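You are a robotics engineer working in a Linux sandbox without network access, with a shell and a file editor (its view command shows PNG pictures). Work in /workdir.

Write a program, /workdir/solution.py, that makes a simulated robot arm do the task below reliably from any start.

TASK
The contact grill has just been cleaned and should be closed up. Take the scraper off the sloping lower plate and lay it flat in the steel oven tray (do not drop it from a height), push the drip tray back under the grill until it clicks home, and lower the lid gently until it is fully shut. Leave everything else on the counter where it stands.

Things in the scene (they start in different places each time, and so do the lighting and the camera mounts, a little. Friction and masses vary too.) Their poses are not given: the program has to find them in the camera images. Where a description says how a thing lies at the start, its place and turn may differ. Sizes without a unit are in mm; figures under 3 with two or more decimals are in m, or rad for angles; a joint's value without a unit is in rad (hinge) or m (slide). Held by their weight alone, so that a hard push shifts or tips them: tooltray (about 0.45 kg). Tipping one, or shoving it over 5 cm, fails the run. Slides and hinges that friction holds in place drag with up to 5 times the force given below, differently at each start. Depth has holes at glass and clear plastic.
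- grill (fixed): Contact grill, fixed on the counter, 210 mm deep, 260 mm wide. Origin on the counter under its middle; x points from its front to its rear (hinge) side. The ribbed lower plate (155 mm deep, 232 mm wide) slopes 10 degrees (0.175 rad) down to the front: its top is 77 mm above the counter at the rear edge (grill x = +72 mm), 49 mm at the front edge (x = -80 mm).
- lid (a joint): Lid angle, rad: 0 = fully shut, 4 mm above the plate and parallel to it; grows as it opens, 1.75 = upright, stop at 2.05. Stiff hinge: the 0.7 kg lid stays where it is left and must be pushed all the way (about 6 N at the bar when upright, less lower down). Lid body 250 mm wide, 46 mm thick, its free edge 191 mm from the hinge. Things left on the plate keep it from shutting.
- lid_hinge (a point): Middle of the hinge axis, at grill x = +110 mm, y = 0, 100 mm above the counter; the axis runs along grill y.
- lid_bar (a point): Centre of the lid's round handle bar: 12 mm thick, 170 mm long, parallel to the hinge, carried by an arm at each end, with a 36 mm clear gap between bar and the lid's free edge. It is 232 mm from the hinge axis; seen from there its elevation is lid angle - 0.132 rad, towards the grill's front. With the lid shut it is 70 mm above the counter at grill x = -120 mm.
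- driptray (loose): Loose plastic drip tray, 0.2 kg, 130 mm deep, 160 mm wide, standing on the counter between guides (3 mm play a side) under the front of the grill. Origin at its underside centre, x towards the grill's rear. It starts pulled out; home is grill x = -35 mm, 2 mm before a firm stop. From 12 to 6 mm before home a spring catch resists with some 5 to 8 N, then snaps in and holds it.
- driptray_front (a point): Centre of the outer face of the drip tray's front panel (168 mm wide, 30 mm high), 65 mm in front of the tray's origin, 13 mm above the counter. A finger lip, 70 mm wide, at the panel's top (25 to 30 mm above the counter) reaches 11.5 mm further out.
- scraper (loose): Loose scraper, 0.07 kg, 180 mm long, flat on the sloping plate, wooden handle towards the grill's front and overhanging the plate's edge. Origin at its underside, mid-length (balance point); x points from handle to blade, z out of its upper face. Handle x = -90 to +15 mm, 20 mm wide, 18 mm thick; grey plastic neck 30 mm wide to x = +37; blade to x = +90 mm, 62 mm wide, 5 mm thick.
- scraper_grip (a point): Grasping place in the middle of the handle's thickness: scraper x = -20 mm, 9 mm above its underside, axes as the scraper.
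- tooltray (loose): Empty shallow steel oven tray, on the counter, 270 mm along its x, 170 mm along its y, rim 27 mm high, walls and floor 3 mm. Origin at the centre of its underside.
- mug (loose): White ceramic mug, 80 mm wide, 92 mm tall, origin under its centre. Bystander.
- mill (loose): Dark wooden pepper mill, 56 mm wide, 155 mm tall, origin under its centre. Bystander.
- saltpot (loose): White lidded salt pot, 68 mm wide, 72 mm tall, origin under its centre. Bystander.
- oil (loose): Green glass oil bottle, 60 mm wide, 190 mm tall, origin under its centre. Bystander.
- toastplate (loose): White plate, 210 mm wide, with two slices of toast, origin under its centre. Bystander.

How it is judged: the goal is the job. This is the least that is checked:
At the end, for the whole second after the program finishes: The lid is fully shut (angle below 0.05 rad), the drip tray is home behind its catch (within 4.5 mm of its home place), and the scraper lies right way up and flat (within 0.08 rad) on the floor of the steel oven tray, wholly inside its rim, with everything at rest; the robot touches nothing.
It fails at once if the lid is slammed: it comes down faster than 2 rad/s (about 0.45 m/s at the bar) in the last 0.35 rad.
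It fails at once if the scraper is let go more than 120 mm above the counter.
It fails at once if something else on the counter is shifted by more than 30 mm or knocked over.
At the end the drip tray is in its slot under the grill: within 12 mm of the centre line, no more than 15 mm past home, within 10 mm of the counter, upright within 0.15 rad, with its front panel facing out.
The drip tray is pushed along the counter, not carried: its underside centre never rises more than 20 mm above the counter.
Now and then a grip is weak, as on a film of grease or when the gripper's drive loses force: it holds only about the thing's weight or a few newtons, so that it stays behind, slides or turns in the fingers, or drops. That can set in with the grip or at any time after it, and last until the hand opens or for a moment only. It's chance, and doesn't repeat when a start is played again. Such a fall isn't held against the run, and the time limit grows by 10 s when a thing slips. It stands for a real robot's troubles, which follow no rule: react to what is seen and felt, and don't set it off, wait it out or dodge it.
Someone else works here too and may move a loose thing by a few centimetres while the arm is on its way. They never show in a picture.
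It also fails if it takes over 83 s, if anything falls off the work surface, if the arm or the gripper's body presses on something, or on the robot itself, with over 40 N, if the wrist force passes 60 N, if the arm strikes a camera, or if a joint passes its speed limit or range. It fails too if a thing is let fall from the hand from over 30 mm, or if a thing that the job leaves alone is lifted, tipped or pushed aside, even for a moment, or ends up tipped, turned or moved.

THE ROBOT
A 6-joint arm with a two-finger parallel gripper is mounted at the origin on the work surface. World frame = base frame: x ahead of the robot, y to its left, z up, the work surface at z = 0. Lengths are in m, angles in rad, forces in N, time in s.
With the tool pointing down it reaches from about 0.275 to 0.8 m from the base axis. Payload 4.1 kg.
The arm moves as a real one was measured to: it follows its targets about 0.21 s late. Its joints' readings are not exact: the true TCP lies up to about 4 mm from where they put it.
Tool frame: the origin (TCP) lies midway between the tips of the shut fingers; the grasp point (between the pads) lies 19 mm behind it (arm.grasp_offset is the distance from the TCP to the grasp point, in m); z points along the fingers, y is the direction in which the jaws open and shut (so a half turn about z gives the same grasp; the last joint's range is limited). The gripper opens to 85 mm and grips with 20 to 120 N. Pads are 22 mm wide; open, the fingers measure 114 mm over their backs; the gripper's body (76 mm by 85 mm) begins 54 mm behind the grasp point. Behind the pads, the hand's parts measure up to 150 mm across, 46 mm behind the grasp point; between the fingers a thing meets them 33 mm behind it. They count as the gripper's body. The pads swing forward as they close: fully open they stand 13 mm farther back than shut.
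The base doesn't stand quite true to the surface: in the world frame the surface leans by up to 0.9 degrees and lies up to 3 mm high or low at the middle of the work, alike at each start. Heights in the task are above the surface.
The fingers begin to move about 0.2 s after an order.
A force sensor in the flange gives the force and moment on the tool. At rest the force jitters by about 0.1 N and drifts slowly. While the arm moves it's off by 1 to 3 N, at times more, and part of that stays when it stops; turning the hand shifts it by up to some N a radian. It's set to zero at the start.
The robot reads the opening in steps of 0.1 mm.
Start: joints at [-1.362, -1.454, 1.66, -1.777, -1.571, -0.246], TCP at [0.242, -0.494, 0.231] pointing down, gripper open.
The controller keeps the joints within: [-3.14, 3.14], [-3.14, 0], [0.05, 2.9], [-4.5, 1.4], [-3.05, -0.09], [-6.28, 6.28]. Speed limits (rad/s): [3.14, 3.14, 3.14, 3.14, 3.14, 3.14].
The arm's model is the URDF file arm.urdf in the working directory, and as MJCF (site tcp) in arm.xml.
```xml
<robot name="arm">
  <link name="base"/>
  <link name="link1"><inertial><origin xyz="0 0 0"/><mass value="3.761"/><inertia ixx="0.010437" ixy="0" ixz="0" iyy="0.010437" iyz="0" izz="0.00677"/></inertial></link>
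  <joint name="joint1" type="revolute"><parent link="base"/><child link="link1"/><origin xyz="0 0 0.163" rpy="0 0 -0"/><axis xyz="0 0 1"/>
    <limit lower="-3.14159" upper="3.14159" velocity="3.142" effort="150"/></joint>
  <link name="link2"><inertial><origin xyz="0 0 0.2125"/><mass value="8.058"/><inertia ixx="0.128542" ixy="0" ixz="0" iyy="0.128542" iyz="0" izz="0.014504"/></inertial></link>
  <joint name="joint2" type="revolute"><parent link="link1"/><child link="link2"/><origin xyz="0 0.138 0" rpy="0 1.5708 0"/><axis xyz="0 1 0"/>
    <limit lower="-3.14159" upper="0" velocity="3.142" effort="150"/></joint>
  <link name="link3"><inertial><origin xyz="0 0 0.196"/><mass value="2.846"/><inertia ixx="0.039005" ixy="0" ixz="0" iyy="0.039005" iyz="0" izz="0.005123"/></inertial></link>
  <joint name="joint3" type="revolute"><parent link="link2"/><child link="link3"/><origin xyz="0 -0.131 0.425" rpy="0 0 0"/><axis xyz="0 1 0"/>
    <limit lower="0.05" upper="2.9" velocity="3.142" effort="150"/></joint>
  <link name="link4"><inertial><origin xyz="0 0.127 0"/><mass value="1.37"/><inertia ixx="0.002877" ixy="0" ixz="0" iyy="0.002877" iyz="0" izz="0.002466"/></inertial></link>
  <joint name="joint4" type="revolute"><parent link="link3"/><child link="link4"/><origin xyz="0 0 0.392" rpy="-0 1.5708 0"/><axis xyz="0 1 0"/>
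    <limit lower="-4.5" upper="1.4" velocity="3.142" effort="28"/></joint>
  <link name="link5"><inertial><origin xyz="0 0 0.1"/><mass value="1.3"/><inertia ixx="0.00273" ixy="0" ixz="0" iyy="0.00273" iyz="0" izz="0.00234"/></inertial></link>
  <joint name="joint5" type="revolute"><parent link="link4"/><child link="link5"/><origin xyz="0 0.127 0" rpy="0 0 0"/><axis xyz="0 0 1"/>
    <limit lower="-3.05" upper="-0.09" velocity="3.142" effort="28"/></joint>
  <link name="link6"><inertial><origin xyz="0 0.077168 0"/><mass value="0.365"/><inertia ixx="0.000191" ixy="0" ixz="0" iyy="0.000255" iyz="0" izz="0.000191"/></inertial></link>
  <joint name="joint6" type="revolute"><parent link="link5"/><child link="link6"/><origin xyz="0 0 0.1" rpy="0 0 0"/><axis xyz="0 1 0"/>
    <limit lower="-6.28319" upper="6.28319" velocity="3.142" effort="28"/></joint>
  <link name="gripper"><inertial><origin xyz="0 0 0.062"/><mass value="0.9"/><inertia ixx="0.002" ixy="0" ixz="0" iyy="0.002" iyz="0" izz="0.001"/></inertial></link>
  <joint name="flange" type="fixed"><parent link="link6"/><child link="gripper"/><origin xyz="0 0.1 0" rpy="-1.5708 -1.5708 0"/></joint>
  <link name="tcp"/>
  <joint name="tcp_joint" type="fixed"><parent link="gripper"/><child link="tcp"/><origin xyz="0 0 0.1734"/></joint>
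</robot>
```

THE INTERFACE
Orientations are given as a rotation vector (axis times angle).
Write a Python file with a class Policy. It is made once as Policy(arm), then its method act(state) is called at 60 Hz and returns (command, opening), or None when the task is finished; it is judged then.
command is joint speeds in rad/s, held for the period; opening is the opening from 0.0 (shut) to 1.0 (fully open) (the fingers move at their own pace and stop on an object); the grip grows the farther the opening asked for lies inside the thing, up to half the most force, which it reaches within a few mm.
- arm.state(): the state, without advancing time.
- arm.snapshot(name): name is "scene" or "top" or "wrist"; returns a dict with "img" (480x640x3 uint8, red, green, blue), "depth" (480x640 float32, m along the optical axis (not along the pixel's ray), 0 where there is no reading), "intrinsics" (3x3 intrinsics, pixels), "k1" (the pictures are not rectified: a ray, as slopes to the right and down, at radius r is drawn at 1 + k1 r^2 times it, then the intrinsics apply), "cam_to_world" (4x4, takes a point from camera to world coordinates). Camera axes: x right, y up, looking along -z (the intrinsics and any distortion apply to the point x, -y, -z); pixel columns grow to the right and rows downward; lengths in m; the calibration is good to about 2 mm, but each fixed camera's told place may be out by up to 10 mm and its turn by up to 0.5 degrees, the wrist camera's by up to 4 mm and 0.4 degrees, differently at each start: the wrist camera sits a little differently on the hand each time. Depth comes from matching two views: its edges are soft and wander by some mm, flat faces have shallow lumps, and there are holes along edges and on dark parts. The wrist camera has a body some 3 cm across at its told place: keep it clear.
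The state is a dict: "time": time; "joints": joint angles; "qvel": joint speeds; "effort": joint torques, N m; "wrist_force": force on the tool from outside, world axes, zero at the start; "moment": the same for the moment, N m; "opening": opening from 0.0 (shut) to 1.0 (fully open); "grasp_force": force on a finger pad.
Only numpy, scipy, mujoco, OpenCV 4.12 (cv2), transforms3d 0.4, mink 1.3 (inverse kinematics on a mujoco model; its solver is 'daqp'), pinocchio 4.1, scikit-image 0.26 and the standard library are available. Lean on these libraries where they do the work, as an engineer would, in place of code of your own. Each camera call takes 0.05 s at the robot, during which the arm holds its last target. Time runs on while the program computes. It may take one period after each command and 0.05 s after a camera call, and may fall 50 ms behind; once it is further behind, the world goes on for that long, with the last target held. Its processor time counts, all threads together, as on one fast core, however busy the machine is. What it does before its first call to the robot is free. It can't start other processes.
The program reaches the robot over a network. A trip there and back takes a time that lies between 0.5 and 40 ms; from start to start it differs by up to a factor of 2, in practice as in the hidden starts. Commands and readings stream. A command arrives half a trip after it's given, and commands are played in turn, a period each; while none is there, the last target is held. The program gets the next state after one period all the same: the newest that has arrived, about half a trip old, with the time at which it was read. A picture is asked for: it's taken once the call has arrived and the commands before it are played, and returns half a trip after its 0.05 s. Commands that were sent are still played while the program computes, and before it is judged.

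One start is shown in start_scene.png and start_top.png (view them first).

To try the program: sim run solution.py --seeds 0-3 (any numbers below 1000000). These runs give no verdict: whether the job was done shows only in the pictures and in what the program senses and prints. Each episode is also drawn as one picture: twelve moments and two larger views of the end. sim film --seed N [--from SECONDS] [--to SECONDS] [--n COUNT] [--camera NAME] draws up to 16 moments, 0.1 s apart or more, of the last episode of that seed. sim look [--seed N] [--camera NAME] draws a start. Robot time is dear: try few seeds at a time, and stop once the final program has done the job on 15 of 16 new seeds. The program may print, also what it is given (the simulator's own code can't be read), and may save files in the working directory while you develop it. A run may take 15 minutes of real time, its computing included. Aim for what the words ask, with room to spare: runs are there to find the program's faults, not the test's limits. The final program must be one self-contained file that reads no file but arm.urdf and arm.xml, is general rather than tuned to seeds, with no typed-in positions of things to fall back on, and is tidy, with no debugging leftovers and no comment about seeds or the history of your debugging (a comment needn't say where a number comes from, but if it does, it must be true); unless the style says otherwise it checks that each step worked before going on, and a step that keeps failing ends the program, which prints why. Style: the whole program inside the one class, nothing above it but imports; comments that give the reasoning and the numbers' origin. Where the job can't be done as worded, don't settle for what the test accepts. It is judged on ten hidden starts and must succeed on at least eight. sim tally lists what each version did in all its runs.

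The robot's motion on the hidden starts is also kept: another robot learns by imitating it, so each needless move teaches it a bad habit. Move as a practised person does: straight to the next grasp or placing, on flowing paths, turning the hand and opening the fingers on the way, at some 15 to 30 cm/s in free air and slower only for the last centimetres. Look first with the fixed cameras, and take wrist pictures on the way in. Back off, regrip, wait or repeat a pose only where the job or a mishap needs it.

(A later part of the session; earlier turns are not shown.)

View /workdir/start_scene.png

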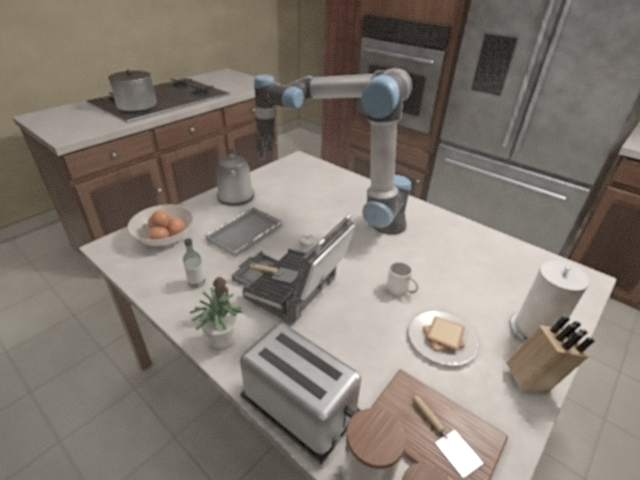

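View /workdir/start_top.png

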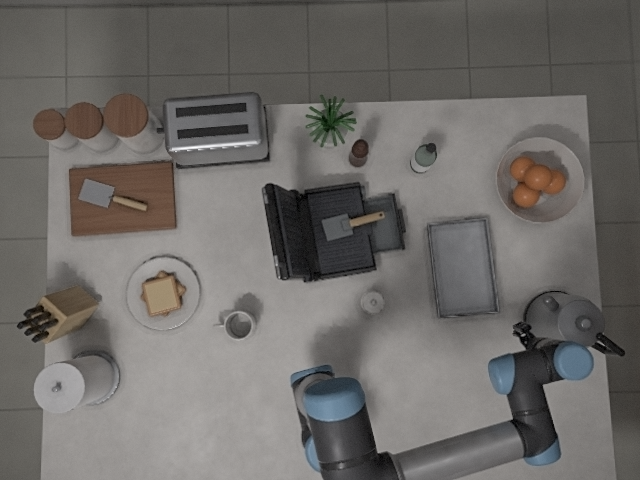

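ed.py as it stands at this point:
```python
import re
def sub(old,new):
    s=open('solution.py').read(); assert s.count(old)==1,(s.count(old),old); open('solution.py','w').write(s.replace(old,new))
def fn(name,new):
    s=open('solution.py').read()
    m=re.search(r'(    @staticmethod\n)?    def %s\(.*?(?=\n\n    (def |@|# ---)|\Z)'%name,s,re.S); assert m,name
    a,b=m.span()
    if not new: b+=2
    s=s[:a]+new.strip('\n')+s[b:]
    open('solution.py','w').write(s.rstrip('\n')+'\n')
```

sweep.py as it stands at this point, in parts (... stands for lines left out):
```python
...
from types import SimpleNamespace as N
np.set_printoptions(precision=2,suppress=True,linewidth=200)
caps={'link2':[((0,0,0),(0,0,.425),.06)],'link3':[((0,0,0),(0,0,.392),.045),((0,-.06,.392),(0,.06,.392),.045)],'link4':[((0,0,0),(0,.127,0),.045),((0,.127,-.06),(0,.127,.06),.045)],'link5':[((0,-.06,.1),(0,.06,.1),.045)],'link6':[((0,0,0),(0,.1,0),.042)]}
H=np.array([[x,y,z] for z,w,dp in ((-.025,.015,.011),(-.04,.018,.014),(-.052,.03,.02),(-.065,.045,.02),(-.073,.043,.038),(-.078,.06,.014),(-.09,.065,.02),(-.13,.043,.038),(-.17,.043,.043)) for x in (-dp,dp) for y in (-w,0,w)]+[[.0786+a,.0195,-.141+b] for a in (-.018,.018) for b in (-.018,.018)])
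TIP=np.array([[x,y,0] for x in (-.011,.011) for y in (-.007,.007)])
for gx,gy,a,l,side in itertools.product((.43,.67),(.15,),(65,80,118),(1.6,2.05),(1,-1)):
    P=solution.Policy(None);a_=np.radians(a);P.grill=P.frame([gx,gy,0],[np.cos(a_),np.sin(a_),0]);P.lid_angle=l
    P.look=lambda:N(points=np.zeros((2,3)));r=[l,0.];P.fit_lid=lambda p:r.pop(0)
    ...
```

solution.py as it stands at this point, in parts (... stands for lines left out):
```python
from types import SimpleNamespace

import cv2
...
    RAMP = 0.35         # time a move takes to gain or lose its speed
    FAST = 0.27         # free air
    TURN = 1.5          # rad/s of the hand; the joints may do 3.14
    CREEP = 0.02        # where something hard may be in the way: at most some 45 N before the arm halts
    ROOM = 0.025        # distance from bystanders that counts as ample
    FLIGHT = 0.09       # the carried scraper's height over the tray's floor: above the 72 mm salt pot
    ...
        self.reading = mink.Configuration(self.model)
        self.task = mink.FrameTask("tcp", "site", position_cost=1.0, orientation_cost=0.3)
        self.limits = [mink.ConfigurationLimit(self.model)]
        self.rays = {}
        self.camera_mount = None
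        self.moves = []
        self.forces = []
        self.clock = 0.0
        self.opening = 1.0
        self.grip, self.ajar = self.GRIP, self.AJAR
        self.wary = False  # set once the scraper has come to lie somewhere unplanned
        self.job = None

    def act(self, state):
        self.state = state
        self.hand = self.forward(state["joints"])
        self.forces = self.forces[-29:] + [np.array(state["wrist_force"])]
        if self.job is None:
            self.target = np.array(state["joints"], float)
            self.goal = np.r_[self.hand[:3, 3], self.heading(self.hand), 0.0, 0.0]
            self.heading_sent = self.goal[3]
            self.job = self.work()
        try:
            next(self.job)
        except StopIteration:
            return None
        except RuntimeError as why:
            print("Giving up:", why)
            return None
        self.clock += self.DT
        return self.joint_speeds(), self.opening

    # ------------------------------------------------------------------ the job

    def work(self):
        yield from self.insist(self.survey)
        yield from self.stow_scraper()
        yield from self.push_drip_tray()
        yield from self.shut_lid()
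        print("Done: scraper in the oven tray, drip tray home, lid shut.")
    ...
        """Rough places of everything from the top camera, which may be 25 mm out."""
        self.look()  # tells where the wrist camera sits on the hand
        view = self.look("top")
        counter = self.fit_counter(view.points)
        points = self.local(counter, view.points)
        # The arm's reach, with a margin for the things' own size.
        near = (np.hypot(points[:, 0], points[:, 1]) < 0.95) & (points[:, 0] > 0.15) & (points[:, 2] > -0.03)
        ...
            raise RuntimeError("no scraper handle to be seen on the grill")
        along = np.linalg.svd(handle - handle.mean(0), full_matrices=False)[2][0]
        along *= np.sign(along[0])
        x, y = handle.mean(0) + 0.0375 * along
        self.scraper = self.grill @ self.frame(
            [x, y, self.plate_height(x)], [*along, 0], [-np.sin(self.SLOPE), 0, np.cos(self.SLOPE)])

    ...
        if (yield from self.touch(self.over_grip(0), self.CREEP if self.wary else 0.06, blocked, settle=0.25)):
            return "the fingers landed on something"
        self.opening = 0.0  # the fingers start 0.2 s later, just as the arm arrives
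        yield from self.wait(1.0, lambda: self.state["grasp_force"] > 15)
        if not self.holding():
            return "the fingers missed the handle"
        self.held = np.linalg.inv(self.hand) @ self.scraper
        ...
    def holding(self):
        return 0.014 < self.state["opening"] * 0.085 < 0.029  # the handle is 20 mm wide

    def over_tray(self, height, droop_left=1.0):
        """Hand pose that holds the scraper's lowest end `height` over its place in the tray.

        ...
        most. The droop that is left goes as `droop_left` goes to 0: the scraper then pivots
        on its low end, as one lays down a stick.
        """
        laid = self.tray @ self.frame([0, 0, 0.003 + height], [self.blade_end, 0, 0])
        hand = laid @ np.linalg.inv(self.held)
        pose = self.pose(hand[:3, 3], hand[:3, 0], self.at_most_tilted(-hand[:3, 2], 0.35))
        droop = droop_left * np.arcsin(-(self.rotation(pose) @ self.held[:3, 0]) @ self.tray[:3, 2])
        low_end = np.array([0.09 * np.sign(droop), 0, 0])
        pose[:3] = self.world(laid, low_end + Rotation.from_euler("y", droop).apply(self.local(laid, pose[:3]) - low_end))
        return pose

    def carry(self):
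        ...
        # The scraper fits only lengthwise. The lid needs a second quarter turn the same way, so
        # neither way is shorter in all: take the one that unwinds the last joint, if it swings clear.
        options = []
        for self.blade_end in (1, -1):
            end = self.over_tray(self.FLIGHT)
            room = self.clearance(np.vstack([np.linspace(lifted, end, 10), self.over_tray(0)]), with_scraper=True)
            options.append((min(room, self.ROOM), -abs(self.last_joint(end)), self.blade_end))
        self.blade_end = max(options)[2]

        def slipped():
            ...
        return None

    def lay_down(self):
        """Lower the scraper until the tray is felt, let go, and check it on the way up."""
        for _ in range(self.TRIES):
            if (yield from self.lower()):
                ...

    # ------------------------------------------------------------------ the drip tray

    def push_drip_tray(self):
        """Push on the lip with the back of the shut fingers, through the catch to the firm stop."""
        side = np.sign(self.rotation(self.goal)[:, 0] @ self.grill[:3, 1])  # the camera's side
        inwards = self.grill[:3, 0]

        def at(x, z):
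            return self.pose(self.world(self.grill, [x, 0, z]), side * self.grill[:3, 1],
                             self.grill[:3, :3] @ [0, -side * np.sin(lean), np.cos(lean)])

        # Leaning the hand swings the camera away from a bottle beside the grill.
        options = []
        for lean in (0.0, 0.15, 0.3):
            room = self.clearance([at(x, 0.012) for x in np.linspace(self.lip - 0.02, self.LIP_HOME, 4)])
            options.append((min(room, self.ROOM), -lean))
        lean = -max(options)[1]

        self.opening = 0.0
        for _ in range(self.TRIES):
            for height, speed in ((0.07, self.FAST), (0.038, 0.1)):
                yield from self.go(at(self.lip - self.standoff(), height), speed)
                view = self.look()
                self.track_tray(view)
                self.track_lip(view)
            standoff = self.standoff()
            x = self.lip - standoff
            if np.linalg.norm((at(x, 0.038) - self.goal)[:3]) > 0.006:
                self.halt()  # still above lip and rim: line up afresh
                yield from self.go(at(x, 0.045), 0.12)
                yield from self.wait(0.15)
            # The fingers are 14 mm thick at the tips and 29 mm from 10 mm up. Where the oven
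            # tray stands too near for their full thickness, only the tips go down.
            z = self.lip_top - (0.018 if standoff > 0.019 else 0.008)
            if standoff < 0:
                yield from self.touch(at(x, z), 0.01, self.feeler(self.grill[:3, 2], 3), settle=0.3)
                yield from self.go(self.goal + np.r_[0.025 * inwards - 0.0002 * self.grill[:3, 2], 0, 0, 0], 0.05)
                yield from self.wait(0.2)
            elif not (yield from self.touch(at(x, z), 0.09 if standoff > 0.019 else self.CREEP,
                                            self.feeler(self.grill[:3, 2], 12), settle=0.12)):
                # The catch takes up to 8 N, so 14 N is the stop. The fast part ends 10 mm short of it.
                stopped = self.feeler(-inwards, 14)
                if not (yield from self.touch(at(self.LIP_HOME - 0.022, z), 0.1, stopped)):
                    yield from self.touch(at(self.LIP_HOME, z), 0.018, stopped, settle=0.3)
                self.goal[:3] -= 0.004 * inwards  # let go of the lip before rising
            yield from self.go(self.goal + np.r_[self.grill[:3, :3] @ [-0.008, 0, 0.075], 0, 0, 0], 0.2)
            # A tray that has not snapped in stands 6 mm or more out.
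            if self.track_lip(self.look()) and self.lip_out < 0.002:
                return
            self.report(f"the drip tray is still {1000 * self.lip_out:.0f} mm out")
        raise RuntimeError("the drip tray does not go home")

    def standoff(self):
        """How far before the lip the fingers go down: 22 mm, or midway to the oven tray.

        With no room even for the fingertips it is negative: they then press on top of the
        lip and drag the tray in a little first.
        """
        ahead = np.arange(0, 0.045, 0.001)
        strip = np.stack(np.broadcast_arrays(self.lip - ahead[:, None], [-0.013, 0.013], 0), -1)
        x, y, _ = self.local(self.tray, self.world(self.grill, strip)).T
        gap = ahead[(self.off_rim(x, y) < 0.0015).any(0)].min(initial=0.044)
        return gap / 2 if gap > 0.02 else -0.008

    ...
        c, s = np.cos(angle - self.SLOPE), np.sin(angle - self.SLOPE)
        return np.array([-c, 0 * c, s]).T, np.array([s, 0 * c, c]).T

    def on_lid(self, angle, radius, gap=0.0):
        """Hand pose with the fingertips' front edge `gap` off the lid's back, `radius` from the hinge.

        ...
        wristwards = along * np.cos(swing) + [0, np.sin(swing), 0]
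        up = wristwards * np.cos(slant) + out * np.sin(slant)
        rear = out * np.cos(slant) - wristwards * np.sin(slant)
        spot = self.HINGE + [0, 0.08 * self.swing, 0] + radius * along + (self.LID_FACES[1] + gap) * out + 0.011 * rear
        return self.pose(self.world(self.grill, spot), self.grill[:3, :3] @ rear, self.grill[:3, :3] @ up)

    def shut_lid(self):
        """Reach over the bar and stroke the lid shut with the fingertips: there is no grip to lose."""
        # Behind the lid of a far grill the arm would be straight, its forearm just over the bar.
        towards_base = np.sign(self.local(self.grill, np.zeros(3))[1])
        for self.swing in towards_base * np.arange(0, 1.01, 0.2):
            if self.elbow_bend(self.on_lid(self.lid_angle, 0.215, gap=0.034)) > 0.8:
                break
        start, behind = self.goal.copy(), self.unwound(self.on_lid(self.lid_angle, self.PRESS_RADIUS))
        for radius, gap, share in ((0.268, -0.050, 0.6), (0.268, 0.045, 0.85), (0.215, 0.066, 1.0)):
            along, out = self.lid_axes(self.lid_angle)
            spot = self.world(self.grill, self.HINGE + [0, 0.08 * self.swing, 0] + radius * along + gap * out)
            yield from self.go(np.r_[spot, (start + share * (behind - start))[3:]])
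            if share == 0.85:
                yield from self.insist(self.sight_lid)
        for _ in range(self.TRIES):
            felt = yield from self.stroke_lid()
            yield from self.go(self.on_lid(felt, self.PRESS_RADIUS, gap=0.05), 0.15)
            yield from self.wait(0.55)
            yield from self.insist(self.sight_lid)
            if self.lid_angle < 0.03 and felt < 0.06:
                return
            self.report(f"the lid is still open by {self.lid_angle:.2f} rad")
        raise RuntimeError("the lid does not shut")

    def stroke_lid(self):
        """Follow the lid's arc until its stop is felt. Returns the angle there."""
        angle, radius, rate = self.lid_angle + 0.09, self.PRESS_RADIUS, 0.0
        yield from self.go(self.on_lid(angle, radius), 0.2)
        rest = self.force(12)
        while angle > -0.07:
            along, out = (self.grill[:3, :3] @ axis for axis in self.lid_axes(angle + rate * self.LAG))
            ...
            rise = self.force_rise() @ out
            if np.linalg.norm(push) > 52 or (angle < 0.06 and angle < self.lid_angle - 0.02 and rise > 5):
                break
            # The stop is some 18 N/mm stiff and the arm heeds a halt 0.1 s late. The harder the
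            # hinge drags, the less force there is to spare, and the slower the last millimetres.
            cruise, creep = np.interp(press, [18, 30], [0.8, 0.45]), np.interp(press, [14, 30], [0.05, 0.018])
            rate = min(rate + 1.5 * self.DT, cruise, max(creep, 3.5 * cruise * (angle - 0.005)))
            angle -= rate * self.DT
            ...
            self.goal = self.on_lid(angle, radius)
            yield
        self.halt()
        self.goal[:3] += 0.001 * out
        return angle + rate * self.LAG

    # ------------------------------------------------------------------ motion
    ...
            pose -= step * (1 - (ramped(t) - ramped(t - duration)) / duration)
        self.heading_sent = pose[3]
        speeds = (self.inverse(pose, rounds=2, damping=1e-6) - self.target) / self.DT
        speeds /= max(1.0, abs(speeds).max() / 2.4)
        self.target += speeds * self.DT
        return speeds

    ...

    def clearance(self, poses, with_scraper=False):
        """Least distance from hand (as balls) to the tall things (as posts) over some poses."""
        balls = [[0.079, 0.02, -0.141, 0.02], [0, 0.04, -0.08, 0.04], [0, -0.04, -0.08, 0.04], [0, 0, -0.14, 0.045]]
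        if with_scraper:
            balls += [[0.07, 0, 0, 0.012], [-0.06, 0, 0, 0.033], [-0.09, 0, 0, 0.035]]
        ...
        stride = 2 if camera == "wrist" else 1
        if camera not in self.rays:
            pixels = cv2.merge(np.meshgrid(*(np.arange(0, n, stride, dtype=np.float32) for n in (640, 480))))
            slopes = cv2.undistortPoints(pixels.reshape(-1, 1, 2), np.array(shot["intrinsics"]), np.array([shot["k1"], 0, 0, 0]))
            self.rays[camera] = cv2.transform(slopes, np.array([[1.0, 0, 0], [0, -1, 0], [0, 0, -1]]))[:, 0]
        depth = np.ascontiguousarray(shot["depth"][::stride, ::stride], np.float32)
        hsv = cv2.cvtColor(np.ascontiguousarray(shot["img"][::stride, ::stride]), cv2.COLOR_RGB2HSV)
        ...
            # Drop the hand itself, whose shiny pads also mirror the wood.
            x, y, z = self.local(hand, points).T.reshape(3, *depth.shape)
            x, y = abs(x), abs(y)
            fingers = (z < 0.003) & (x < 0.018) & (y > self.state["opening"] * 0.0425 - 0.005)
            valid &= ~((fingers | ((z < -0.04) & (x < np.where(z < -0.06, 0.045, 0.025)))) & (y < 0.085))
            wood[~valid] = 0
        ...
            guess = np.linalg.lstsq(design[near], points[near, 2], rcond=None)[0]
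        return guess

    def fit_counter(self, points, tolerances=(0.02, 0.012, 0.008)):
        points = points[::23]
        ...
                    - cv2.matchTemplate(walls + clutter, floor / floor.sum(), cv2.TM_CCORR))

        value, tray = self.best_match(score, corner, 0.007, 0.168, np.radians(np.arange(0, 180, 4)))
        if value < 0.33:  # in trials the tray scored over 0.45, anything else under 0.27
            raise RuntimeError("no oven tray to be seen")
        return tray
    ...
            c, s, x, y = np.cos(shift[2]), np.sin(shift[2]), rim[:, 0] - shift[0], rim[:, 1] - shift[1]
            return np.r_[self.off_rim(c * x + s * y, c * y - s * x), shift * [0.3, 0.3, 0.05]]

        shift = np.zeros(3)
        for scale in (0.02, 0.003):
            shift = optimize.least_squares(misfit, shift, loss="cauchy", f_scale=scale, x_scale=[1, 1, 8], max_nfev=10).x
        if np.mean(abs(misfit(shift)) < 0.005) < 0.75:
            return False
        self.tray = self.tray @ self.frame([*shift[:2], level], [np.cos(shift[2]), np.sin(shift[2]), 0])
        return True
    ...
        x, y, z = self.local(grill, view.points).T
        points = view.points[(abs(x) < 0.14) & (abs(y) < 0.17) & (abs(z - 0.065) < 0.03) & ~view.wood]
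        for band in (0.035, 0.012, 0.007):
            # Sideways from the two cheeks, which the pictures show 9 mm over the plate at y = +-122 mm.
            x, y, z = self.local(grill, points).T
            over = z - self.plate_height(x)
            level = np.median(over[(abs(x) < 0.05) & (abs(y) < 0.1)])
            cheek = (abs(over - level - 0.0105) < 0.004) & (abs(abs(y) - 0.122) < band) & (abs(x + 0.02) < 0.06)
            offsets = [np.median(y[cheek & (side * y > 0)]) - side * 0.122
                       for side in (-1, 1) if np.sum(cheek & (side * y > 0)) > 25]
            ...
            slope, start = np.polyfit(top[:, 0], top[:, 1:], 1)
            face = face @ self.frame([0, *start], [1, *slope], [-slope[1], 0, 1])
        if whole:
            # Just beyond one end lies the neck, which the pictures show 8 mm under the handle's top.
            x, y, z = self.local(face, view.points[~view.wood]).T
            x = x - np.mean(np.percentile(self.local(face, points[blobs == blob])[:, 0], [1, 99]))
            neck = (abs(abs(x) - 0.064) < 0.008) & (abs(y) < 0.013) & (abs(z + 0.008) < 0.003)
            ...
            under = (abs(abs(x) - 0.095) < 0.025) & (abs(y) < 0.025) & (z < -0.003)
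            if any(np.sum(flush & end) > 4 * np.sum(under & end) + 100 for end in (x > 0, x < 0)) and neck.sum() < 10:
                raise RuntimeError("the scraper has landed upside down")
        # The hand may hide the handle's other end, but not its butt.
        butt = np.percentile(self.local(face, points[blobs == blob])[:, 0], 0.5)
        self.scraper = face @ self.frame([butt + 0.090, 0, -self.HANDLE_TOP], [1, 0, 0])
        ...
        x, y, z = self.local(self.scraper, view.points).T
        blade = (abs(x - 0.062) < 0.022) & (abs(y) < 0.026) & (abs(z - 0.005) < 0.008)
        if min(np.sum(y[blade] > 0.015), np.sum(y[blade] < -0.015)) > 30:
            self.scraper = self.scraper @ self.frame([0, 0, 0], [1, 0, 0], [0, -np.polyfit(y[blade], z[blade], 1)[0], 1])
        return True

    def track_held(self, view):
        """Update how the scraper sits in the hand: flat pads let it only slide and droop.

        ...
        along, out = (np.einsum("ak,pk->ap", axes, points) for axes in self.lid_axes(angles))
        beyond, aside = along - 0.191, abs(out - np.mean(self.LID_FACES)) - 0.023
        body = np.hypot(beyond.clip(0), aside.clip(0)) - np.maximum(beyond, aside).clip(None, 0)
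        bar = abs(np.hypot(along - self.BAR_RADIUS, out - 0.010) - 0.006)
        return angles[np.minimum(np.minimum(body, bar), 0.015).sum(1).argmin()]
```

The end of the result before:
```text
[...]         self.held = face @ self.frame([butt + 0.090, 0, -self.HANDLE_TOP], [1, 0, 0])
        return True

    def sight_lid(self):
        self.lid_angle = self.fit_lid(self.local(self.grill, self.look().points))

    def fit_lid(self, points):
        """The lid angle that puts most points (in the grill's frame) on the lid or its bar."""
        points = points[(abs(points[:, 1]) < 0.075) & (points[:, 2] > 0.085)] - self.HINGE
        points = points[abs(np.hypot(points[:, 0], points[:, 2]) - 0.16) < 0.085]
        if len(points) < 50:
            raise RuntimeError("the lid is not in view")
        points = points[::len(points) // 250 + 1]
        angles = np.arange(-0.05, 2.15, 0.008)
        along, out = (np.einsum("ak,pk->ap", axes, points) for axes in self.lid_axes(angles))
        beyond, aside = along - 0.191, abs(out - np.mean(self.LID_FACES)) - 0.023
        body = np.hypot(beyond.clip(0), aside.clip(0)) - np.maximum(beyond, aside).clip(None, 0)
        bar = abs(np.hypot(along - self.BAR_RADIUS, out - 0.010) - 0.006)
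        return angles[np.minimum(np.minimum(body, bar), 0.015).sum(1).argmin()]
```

```bash
cd /workdir; cat > e14.py <<'E'
from ed import *
sub("    CREEP = 0.02        # where something hard may be in the way: at most some 45 N before the arm halts",
    "    CREEP = 0.016       # near unsure contact: 0.1 s of overrun at a measured 18 N/mm adds some 30 N")
sub('''        self.rays = {}
        self.camera_mount = None
        self.moves = []
        self.forces = []
        self.clock = 0.0
        self.opening = 1.0
        self.grip, self.ajar = self.GRIP, self.AJAR
        self.wary = False  # set once the scraper has come to lie somewhere unplanned
        self.job = None
''','''        self.job = None

        # Motion.
        self.clock = 0.0            # counts commands, so pictures and computing make no jumps
        self.moves = []             # (start, duration, change of pose) of the moves under way
        self.goal = None            # the pose where they end
        self.target = None          # the joint angles that the speeds sent so far add up to
        self.heading_sent = None    # the yaw last sent, whole turns included
        self.opening = 1.0
        self.forces = []            # the last half second of wrist force

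        # What has been seen.
        self.rays = {}
        self.camera_mount = None
        self.grill = self.tray = self.scraper = None    # frames; `tray` is the oven tray
        self.held = None                                # the scraper's frame in the hand's
        self.lip = self.lip_top = self.lip_out = None   # the drip tray's finger lip
        self.lid_angle = self.tall = self.picked_at = None

        # What has been decided.
        self.grip, self.ajar = self.GRIP, self.AJAR
        self.wary = False           # the scraper has come to lie somewhere unplanned: go slowly
        self.blade_end = 1          # the end of the oven tray that gets the blade
        self.swing = 0.0            # of the wrist towards the robot's base, behind the lid
''')
sub('''        yield from self.wait(1.0, lambda: self.state["grasp_force"] > 15)
''','''        yield from self.wait(1.0, lambda: self.gap() < 0.0215)
        yield from self.wait(0.07)  # fingers that have met nothing are well past the handle's width by now
''')
fn('holding','''
    def gap(self):
        return self.state["opening"] * 0.085

    def holding(self):
        return 0.014 < self.gap() < 0.029  # the handle is 20 mm wide
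''')
sub('(y > self.state["opening"] * 0.0425 - 0.005)','(y > self.gap() / 2 - 0.005)')
sub("    def over_tray(self, height, droop_left=1.0):","    def over_tray(self, height, droop_left=1.0, blade_end=None):")
sub("[self.blade_end, 0, 0])","[blade_end or self.blade_end, 0, 0])")
sub('''        pose[:3] = self.world(laid, low_end + Rotation.from_euler("y", droop).apply(self.local(laid, pose[:3]) - low_end))
''','''        lever = Rotation.from_euler("y", droop).apply(self.local(laid, pose[:3]) - low_end)
        pose[:3] = self.world(laid, low_end + lever)
''')
sub('''        for self.blade_end in (1, -1):
            end = self.over_tray(self.FLIGHT)
            room = self.clearance(np.vstack([np.linspace(lifted, end, 10), self.over_tray(0)]), with_scraper=True)
            options.append((min(room, self.ROOM), -abs(self.last_joint(end)), self.blade_end))
''','''        for end in (1, -1):
            above, laid = (self.over_tray(height, blade_end=end) for height in (self.FLIGHT, 0))
            room = self.clearance([*np.linspace(lifted, above, 10), laid], with_scraper=True)
            options.append((min(room, self.ROOM), -abs(self.last_joint(above)), end))
''')
sub('''        """Lower the scraper until the tray is felt''','''        """Lower the scraper until the tray is felt''')
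fn('push_drip_tray','''
    def push_drip_tray(self):
        """Push on the lip with the back of the shut fingers, through the catch to the firm stop."""
        inwards, sideways, up = self.grill[:3, :3].T
        camera_side = sideways * np.sign(self.rotation(self.goal)[:, 0] @ sideways)

        def leaning(x, z, lean):
            spot = self.world(self.grill, [x, 0, z])
            return self.pose(spot, camera_side, up * np.cos(lean) - camera_side * np.sin(lean))

        def room(lean):
            return self.clearance([leaning(x, 0.012, lean) for x in np.linspace(self.lip - 0.02, self.LIP_HOME, 4)])

        # Leaning the hand swings the camera away from a bottle beside the grill.
        at = partial(leaning, lean=max((0.0, 0.15, 0.3), key=lambda lean: min(room(lean), self.ROOM)))
        self.opening = 0.0
        for _ in range(self.TRIES):
            for height, speed in ((0.07, self.FAST), (0.038, 0.1)):
                yield from self.go(at(self.lip - self.standoff(), height), speed)
                view = self.look()
                self.track_tray(view)
                self.track_lip(view)
            standoff = self.standoff()
            x = self.lip - standoff
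            if np.linalg.norm((at(x, 0.038) - self.goal)[:3]) > 0.006:
                self.halt()  # still above lip and rim: line up afresh
                yield from self.go(at(x, 0.045), 0.12)
                yield from self.wait(0.15)
            # The fingers are 14 mm thick at the tips and 29 mm from 10 mm up. They should pass
            # with 7 mm to spare, so near the oven tray only the tips go down, and nearer yet slowly.
            z = self.lip_top - (0.018 if standoff > 0.0215 else 0.008)
            speed = 0.09 if standoff > 0.014 else self.CREEP
            if standoff < 0:
                yield from self.touch(at(x, z), 0.01, self.feeler(up, 3), settle=0.3)
                yield from self.go(self.goal + np.r_[0.025 * inwards - 0.0002 * up, 0, 0, 0], 0.05)
                yield from self.wait(0.2)
            elif not (yield from self.touch(at(x, z), speed, self.feeler(up, 12), settle=0.12)):
                # The catch takes up to 8 N, so 14 N is the stop. The fast part ends 10 mm short of it.
                stopped = self.feeler(-inwards, 14)
                if not (yield from self.touch(at(self.LIP_HOME - 0.022, z), 0.1, stopped)):
                    yield from self.touch(at(self.LIP_HOME, z), 0.018, stopped, settle=0.3)
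                self.goal[:3] -= 0.004 * inwards  # let go of the lip before rising
            yield from self.go(self.goal + np.r_[0.075 * up - 0.008 * inwards, 0, 0, 0], 0.2)
            # A tray that has not snapped in stands 6 mm or more out.
            if self.track_lip(self.look()) and self.lip_out < 0.002:
                return
            self.report(f"the drip tray is still {1000 * self.lip_out:.0f} mm out")
        raise RuntimeError("the drip tray does not go home")
''')
sub("from types import","from functools import partial\nfrom types import")
sub("go down: 22 mm, or midway","go down: 24 mm, or midway")
sub("np.arange(0, 0.045, 0.001)","np.arange(0, 0.048, 0.001)");sub("initial=0.044","initial=0.048")
sub('''        spot = self.HINGE + [0, 0.08 * self.swing, 0] + radius * along + (self.LID_FACES[1] + gap) * out + 0.011 * rear
        return self.pose(self.world(self.grill, spot), self.grill[:3, :3] @ rear, self.grill[:3, :3] @ up)
''','''        rear, up = self.grill[:3, :3] @ rear, self.grill[:3, :3] @ up
        edge = self.near_lid(angle, radius, self.LID_FACES[1] + gap)
        return self.pose(edge + 0.011 * rear, rear, up)  # half the pads' width
''')
sub('''    def on_lid(self''','''    def near_lid(self, angle, radius, behind):
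        """World point `radius` along the lid from the hinge, and `behind` towards its back."""
        along, out = self.lid_axes(angle)
        return self.world(self.grill, self.HINGE + [0, 0.08 * self.swing, 0] + radius * along + behind * out)

    def on_lid(self''')
fn('shut_lid','''
    def shut_lid(self):
        """Reach over the bar and stroke the lid shut with the fingertips: there is no grip to lose."""
        # Behind the lid of a far grill the arm would be straight, its forearm just over the bar.
        towards_base = np.sign(self.local(self.grill, np.zeros(3))[1])
        while abs(self.swing) < 0.9 and self.elbow_bend(self.on_lid(self.lid_angle, 0.215, gap=0.034)) < 0.8:
            self.swing += 0.2 * towards_base
        start = self.goal[3:].copy()
        turn = self.unwound(self.on_lid(self.lid_angle, self.PRESS_RADIUS))[3:] - start

        def via(radius, behind, share):
            return np.r_[self.near_lid(self.lid_angle, radius, behind), start + share * turn]

        # Up in front of the lid, a hand's half width away, and over the bar with 30 mm to spare.
        yield from self.go(via(0.268, -0.08, 0.55))
        yield from self.go(via(0.270, 0.045, 0.85))
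        yield from self.insist(self.sight_lid)
        yield from self.go(via(0.215, 0.066, 1.0))
        for _ in range(self.TRIES):
            felt = yield from self.stroke_lid()
            yield from self.go(self.on_lid(felt, self.PRESS_RADIUS, gap=0.05), 0.15)
            yield from self.wait(self.RAMP + self.LAG)
            yield from self.insist(self.sight_lid)
            # By touch the angle carries the wrist camera's 4 mm of error; by sight that drops out.
            if self.lid_angle < 0.03 and felt < 0.06:
                return
            self.report(f"the lid is still open by {self.lid_angle:.2f} rad")
        raise RuntimeError("the lid does not shut")
''')
sub('''        angle, radius, rate = self.lid_angle + 0.09, self.PRESS_RADIUS, 0.0
''','''        angle, radius, rate = self.lid_angle + 0.09, self.PRESS_RADIUS, 0.0  # 15 mm off the lid
''')
sub('''            # The stop is some 18 N/mm stiff and the arm heeds a halt 0.1 s late. The harder the
            # hinge drags, the less force there is to spare, and the slower the last millimetres.
''','''            # 0.8 rad/s at most, where 2 would be a slam. The stop is stiff and the arm halts late: the
            # harder the hinge drags, the less force there is to spare, and the slower the last millimetres.
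''')
sub("        self.goal[:3] += 0.001 * out\n","        self.goal[:3] += 0.001 * out  # ease off at once\n")
sub("        speeds /= max(1.0, abs(speeds).max() / 2.4)\n","        speeds /= max(1.0, abs(speeds).max() / 2.4)  # three quarters of the joints' limit\n")
sub('''        balls = [[0.079, 0.02, -0.141, 0.02], [0''','''        # Tool x, y, z and radius: camera, both sets of links, body; then butt, blade and its tip.
        balls = [[0.079, 0.02, -0.141, 0.02], [0''')
sub('''            slopes = cv2.undistortPoints(pixels.reshape(-1, 1, 2), np.array(shot["intrinsics"]), np.array([shot["k1"], 0, 0, 0]))
''','''            lens = np.array(shot["intrinsics"]), np.array([shot["k1"], 0, 0, 0])
            slopes = cv2.undistortPoints(pixels.reshape(-1, 1, 2), *lens)
''')
fn('fit_plane','')
fn('fit_counter','''
    def fit_counter(self, points, tolerances):
        """A frame on the counter as this picture has it, fitted to the points ever nearer to it."""
        points = points[::23]
        points = points[abs(points[:, 2]) < 0.04]
        design = np.c_[points[:, :2], np.ones(len(points))]
        plane = [0, 0, np.median(points[:, 2])]
        for tolerance in tolerances:
            near = abs(points[:, 2] - design @ plane) < tolerance
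            if near.sum() < 30:
                raise RuntimeError("the counter is not in view")
            plane = np.linalg.lstsq(design[near], points[near, 2], rcond=None)[0]
        return self.frame([0, 0, plane[2]], [1, 0, 0], [-plane[0], -plane[1], 1])
''')
sub("self.fit_counter(view.points)\n","self.fit_counter(view.points, (0.02, 0.012, 0.008))\n")
sub("        x, y = handle.mean(0) + 0.0375 * along\n","        x, y = handle.mean(0) + 0.0375 * along  # from the handle's middle to the scraper's\n")
sub("        if value < 0.33:  # in trials the tray scored over 0.45, anything else under 0.27","        if value < 0.33:  # measured: the tray scores over 0.45, anything else under 0.27")
sub('''        shift = np.zeros(3)
        for scale in (0.02, 0.003):
            shift = optimize.least_squares(misfit, shift, loss="cauchy", f_scale=scale, x_scale=[1, 1, 8], max_nfev=10).x
''','''        shift = np.zeros(3)
        for scale in (0.02, 0.003):  # first wide enough for a tray moved by centimetres
            shift = optimize.least_squares(misfit, shift, loss="cauchy", f_scale=scale,
                                           x_scale=[1, 1, 8], max_nfev=10).x
''')
s=open('solution.py').read()
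a=s.index("        if whole:\n            # Just beyond");b=s.index("        # The hand may hide the handle's other")
open('solution.py','w').write(s[:a]+"        if whole:\n            face = self.towards_blade(face, points[blobs == blob], view.points[~view.wood])\n"+s[b:])
sub('''    def track_held(self''','''    def towards_blade(self, face, handle, others):
        """The frame on the handle's top face, turned if need be so that its x points to the blade."""
        x, y, z = self.local(face, others).T
        x = x - np.mean(np.percentile(self.local(face, handle)[:, 0], [1, 99]))
        # Just beyond one end lies the neck, which the pictures show 8 mm under the handle's top.
        neck = (abs(abs(x) - 0.064) < 0.008) & (abs(y) < 0.013) & (abs(z + 0.008) < 0.003)
        # Upside down there is no such step: the blade is flush with the handle.
        blade = (abs(abs(x) - 0.095) < 0.025) & (abs(y) < 0.025)
        flush, lower = blade & (abs(z) < 0.003), blade & (z < -0.003)
        if neck.sum() < 10 and any(np.sum(flush & end) > 4 * np.sum(lower & end) + 100 for end in (x > 0, x < 0)):
            raise RuntimeError("the scraper has landed upside down, and this program cannot turn it over")
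        backwards = np.sum(neck & (x < 0)) > 2 * np.sum(neck & (x > 0)) + 10
        return face @ np.diag([-1, -1, 1, 1]) if backwards else face

    def track_held(self''')
sub('''            self.scraper = self.scraper @ self.frame([0, 0, 0], [1, 0, 0], [0, -np.polyfit(y[blade], z[blade], 1)[0], 1])
''','''            roll = np.polyfit(y[blade], z[blade], 1)[0]
            self.scraper = self.scraper @ self.frame([0, 0, 0], [1, 0, 0], [0, -roll, 1])
''')
sub("            cheek = (abs(over - level - 0.0105) < 0.004)","            cheek = (abs(over - level - 0.0105) < 0.004)")
sub("which the pictures show 9 mm over the plate","which the pictures show 10 mm over the plate")
sub("        bar = abs(np.hypot(along - self.BAR_RADIUS, out - 0.010) - 0.006)\n","        bar = abs(np.hypot(along - self.BAR_RADIUS, out - 0.010) - 0.006)  # 0.175 - 0.132 rad off the lid's line\n")
E
python e14.py; awk 'length>120{print FILENAME":"NR": "length}' solution.py; sed -i 's/(.43,.67),(.15,),(65,80,118),(1.6,2.05),(1,-1)/(.43,.65),(-.05,.15),(65,118),(1.55,2.05),(-1,)/; s/(-.073,.043,.038)/(-.073,.06,.038)/' sweep.py; python sweep.py | grep -v Done; sim run solution.py --seeds 100-107
```

```text
solution.py:566: 121
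0.43 -0.05 65 1.55 -1 swing 0.0 arm/hand/cam [91. 14. 95.] q3 1.38 q5 -2.04..-1.26 q6 -1.94..-0.33 v 0.75 T 7.7
0.43 -0.05 65 2.05 -1 swing 0.0 arm/hand/cam [92. 12. 95.] q3 1.02 q5 -2.15..-1.26 q6 -1.94..-0.31 v 0.98 T 8.7
0.43 -0.05 118 1.55 -1 swing 0.0 arm/hand/cam [22. 14. 79.] q3 1.83 q5 -2.10..-1.42 q6 -2.68..-1.08 v 0.86 T 7.7
0.43 -0.05 118 2.05 -1 swing 0.0 arm/hand/cam [67. 12. 79.] q3 1.85 q5 -2.40..-1.42 q6 -2.68..-1.08 v 1.11 T 8.7
0.43 0.15 65 1.55 -1 swing 0.0 arm/hand/cam [ 91.  14. 104.] q3 1.03 q5 -1.92..-1.25 q6 -1.44..0.14 v 1.11 T 7.7
0.43 0.15 65 2.05 -1 swing 0.6 arm/hand/cam [ 84.  12. 105.] q3 0.87 q5 -2.37..-1.25 q6 -1.42..0.24 v 1.09 T 8.7
0.43 0.15 118 1.55 -1 swing 0.0 arm/hand/cam [59. 14. 87.] q3 1.61 q5 -2.12..-1.32 q6 -2.31..-0.70 v 0.80 T 7.7
0.43 0.15 118 2.05 -1 swing 0.0 arm/hand/cam [92. 12. 87.] q3 1.47 q5 -2.32..-1.33 q6 -2.31..-0.70 v 0.78 T 8.7
0.65 -0.05 65 1.55 -1 swing 0.4 arm/hand/cam [ 90.  14. 100.] q3 0.95 q5 -2.19..-1.24 q6 -1.66..-0.07 v 0.81 T 7.8
0.65 -0.05 65 2.05 -1 swing 0.6 arm/hand/cam [ 47.  12. 100.] q3 0.86 q5 -2.56..-1.25 q6 -1.66..-0.07 v 0.78 T 8.7
0.65 -0.05 118 1.55 -1 swing 0.0 arm/hand/cam [34. 14. 83.] q3 1.16 q5 -2.08..-1.37 q6 -2.51..-0.91 v 0.72 T 7.7
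0.65 -0.05 118 2.05 -1 swing 0.0 arm/hand/cam [57. 12. 83.] q3 1.16 q5 -2.40..-1.37 q6 -2.51..-0.91 v 0.79 T 8.7
0.65 0.15 65 1.55 -1 swing 1.0 arm/hand/cam [ 84.  14. 107.] q3 0.89 q5 -2.45..-1.26 q6 -1.28..0.26 v 1.09 T 7.8
0.65 0.15 65 2.05 -1 swing 1.0 arm/hand/cam [ 34.  12. 107.] q3 0.47 q5 -2.78..-1.26 q6 -1.28..0.26 v 1.44 T 8.7
0.65 0.15 118 1.55 -1 swing 0.0 arm/hand/cam [66. 14. 89.] q3 1.12 q5 -2.13..-1.31 q6 -2.24..-0.63 v 0.62 T 7.7
0.65 0.15 118 2.05 -1 swing 0.0 arm/hand/cam [75. 12. 89.] q3 1.10 q5 -2.39..-1.31 q6 -2.24..-0.63 v 0.63 T 8.7
seed 100: ran (21.57 s, 0.47 s of it while the program computed)
  peaks (forces smoothed over 0.04 s; joint_speed as a share of its limit): {'wrist_N': 19.41, 'joint_speed': 0.58}
  printed:
    Done: scraper in the oven tray, drip tray home, lid shut.
seed 101: ran (19.85 s, 0.39 s of it while the program computed)
  peaks (forces smoothed over 0.04 s; joint_speed as a share of its limit): {'wrist_N': 19.95, 'joint_speed': 0.56}
  printed:
    Done: scraper in the oven tray, drip tray home, lid shut.
seed 102: ran (20.7 s, 0.47 s of it while the program computed)
  peaks (forces smoothed over 0.04 s; joint_speed as a share of its limit): {'wrist_N': 24.99, 'joint_speed': 0.45}; upsets: ['tooltray was moved 26 mm at 1.8 s']
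  printed:
    Done: scraper in the oven tray, drip tray home, lid shut.
seed 103: ran (21.82 s, 0.46 s of it while the program computed)
  peaks (forces smoothed over 0.04 s; joint_speed as a share of its limit): {'wrist_N': 19.03, 'joint_speed': 0.39}; upsets: ['tooltray was moved 18 mm at 1.4 s']
  printed:
    Done: scraper in the oven tray, drip tray home, lid shut.
seed 104: ran (20.06 s, 0.45 s of it while the program computed)
  peaks (forces smoothed over 0.04 s; joint_speed as a share of its limit): {'wrist_N': 21.66, 'joint_speed': 0.56}
  printed:
    Done: scraper in the oven tray, drip tray home, lid shut.
seed 105: ran (20.18 s, 0.11 s of it while the program computed)
  peaks (forces smoothed over 0.04 s; joint_speed as a share of its limit): {'wrist_N': 21.31, 'joint_speed': 0.53}; upsets: ['tooltray was moved 29 mm at 5.3 s']
  printed:
    Done: scraper in the oven tray, drip tray home, lid shut.
seed 106: ran (22.34 s, 0.19 s of it while the program computed)
  peaks (forces smoothed over 0.04 s; joint_speed as a share of its limit): {'wrist_N': 19.7, 'joint_speed': 0.43}
  printed:
    Done: scraper in the oven tray, drip tray home, lid shut.
seed 107: ran (20.97 s, 0.13 s of it while the program computed)
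  peaks (forces smoothed over 0.04 s; joint_speed as a share of its limit): {'wrist_N': 19.51, 'joint_speed': 0.32}
  printed:
    Done: scraper in the oven tray, drip tray home, lid shut.
seed 100 drawn, picture: /workdir/pics/film_70_100.png
seed 101 drawn, picture: /workdir/pics/film_70_101.png
seed 102 drawn, picture: /workdir/pics/film_70_102.png
seed 103 drawn, picture: /workdir/pics/film_70_103.png
seed 104 drawn, picture: /workdir/pics/film_70_104.png
seed 105 drawn, picture: /workdir/pics/film_70_105.png
seed 106 drawn, picture: /workdir/pics/film_70_106.png
seed 107 drawn, picture: /workdir/pics/film_70_107.png
8 run
```

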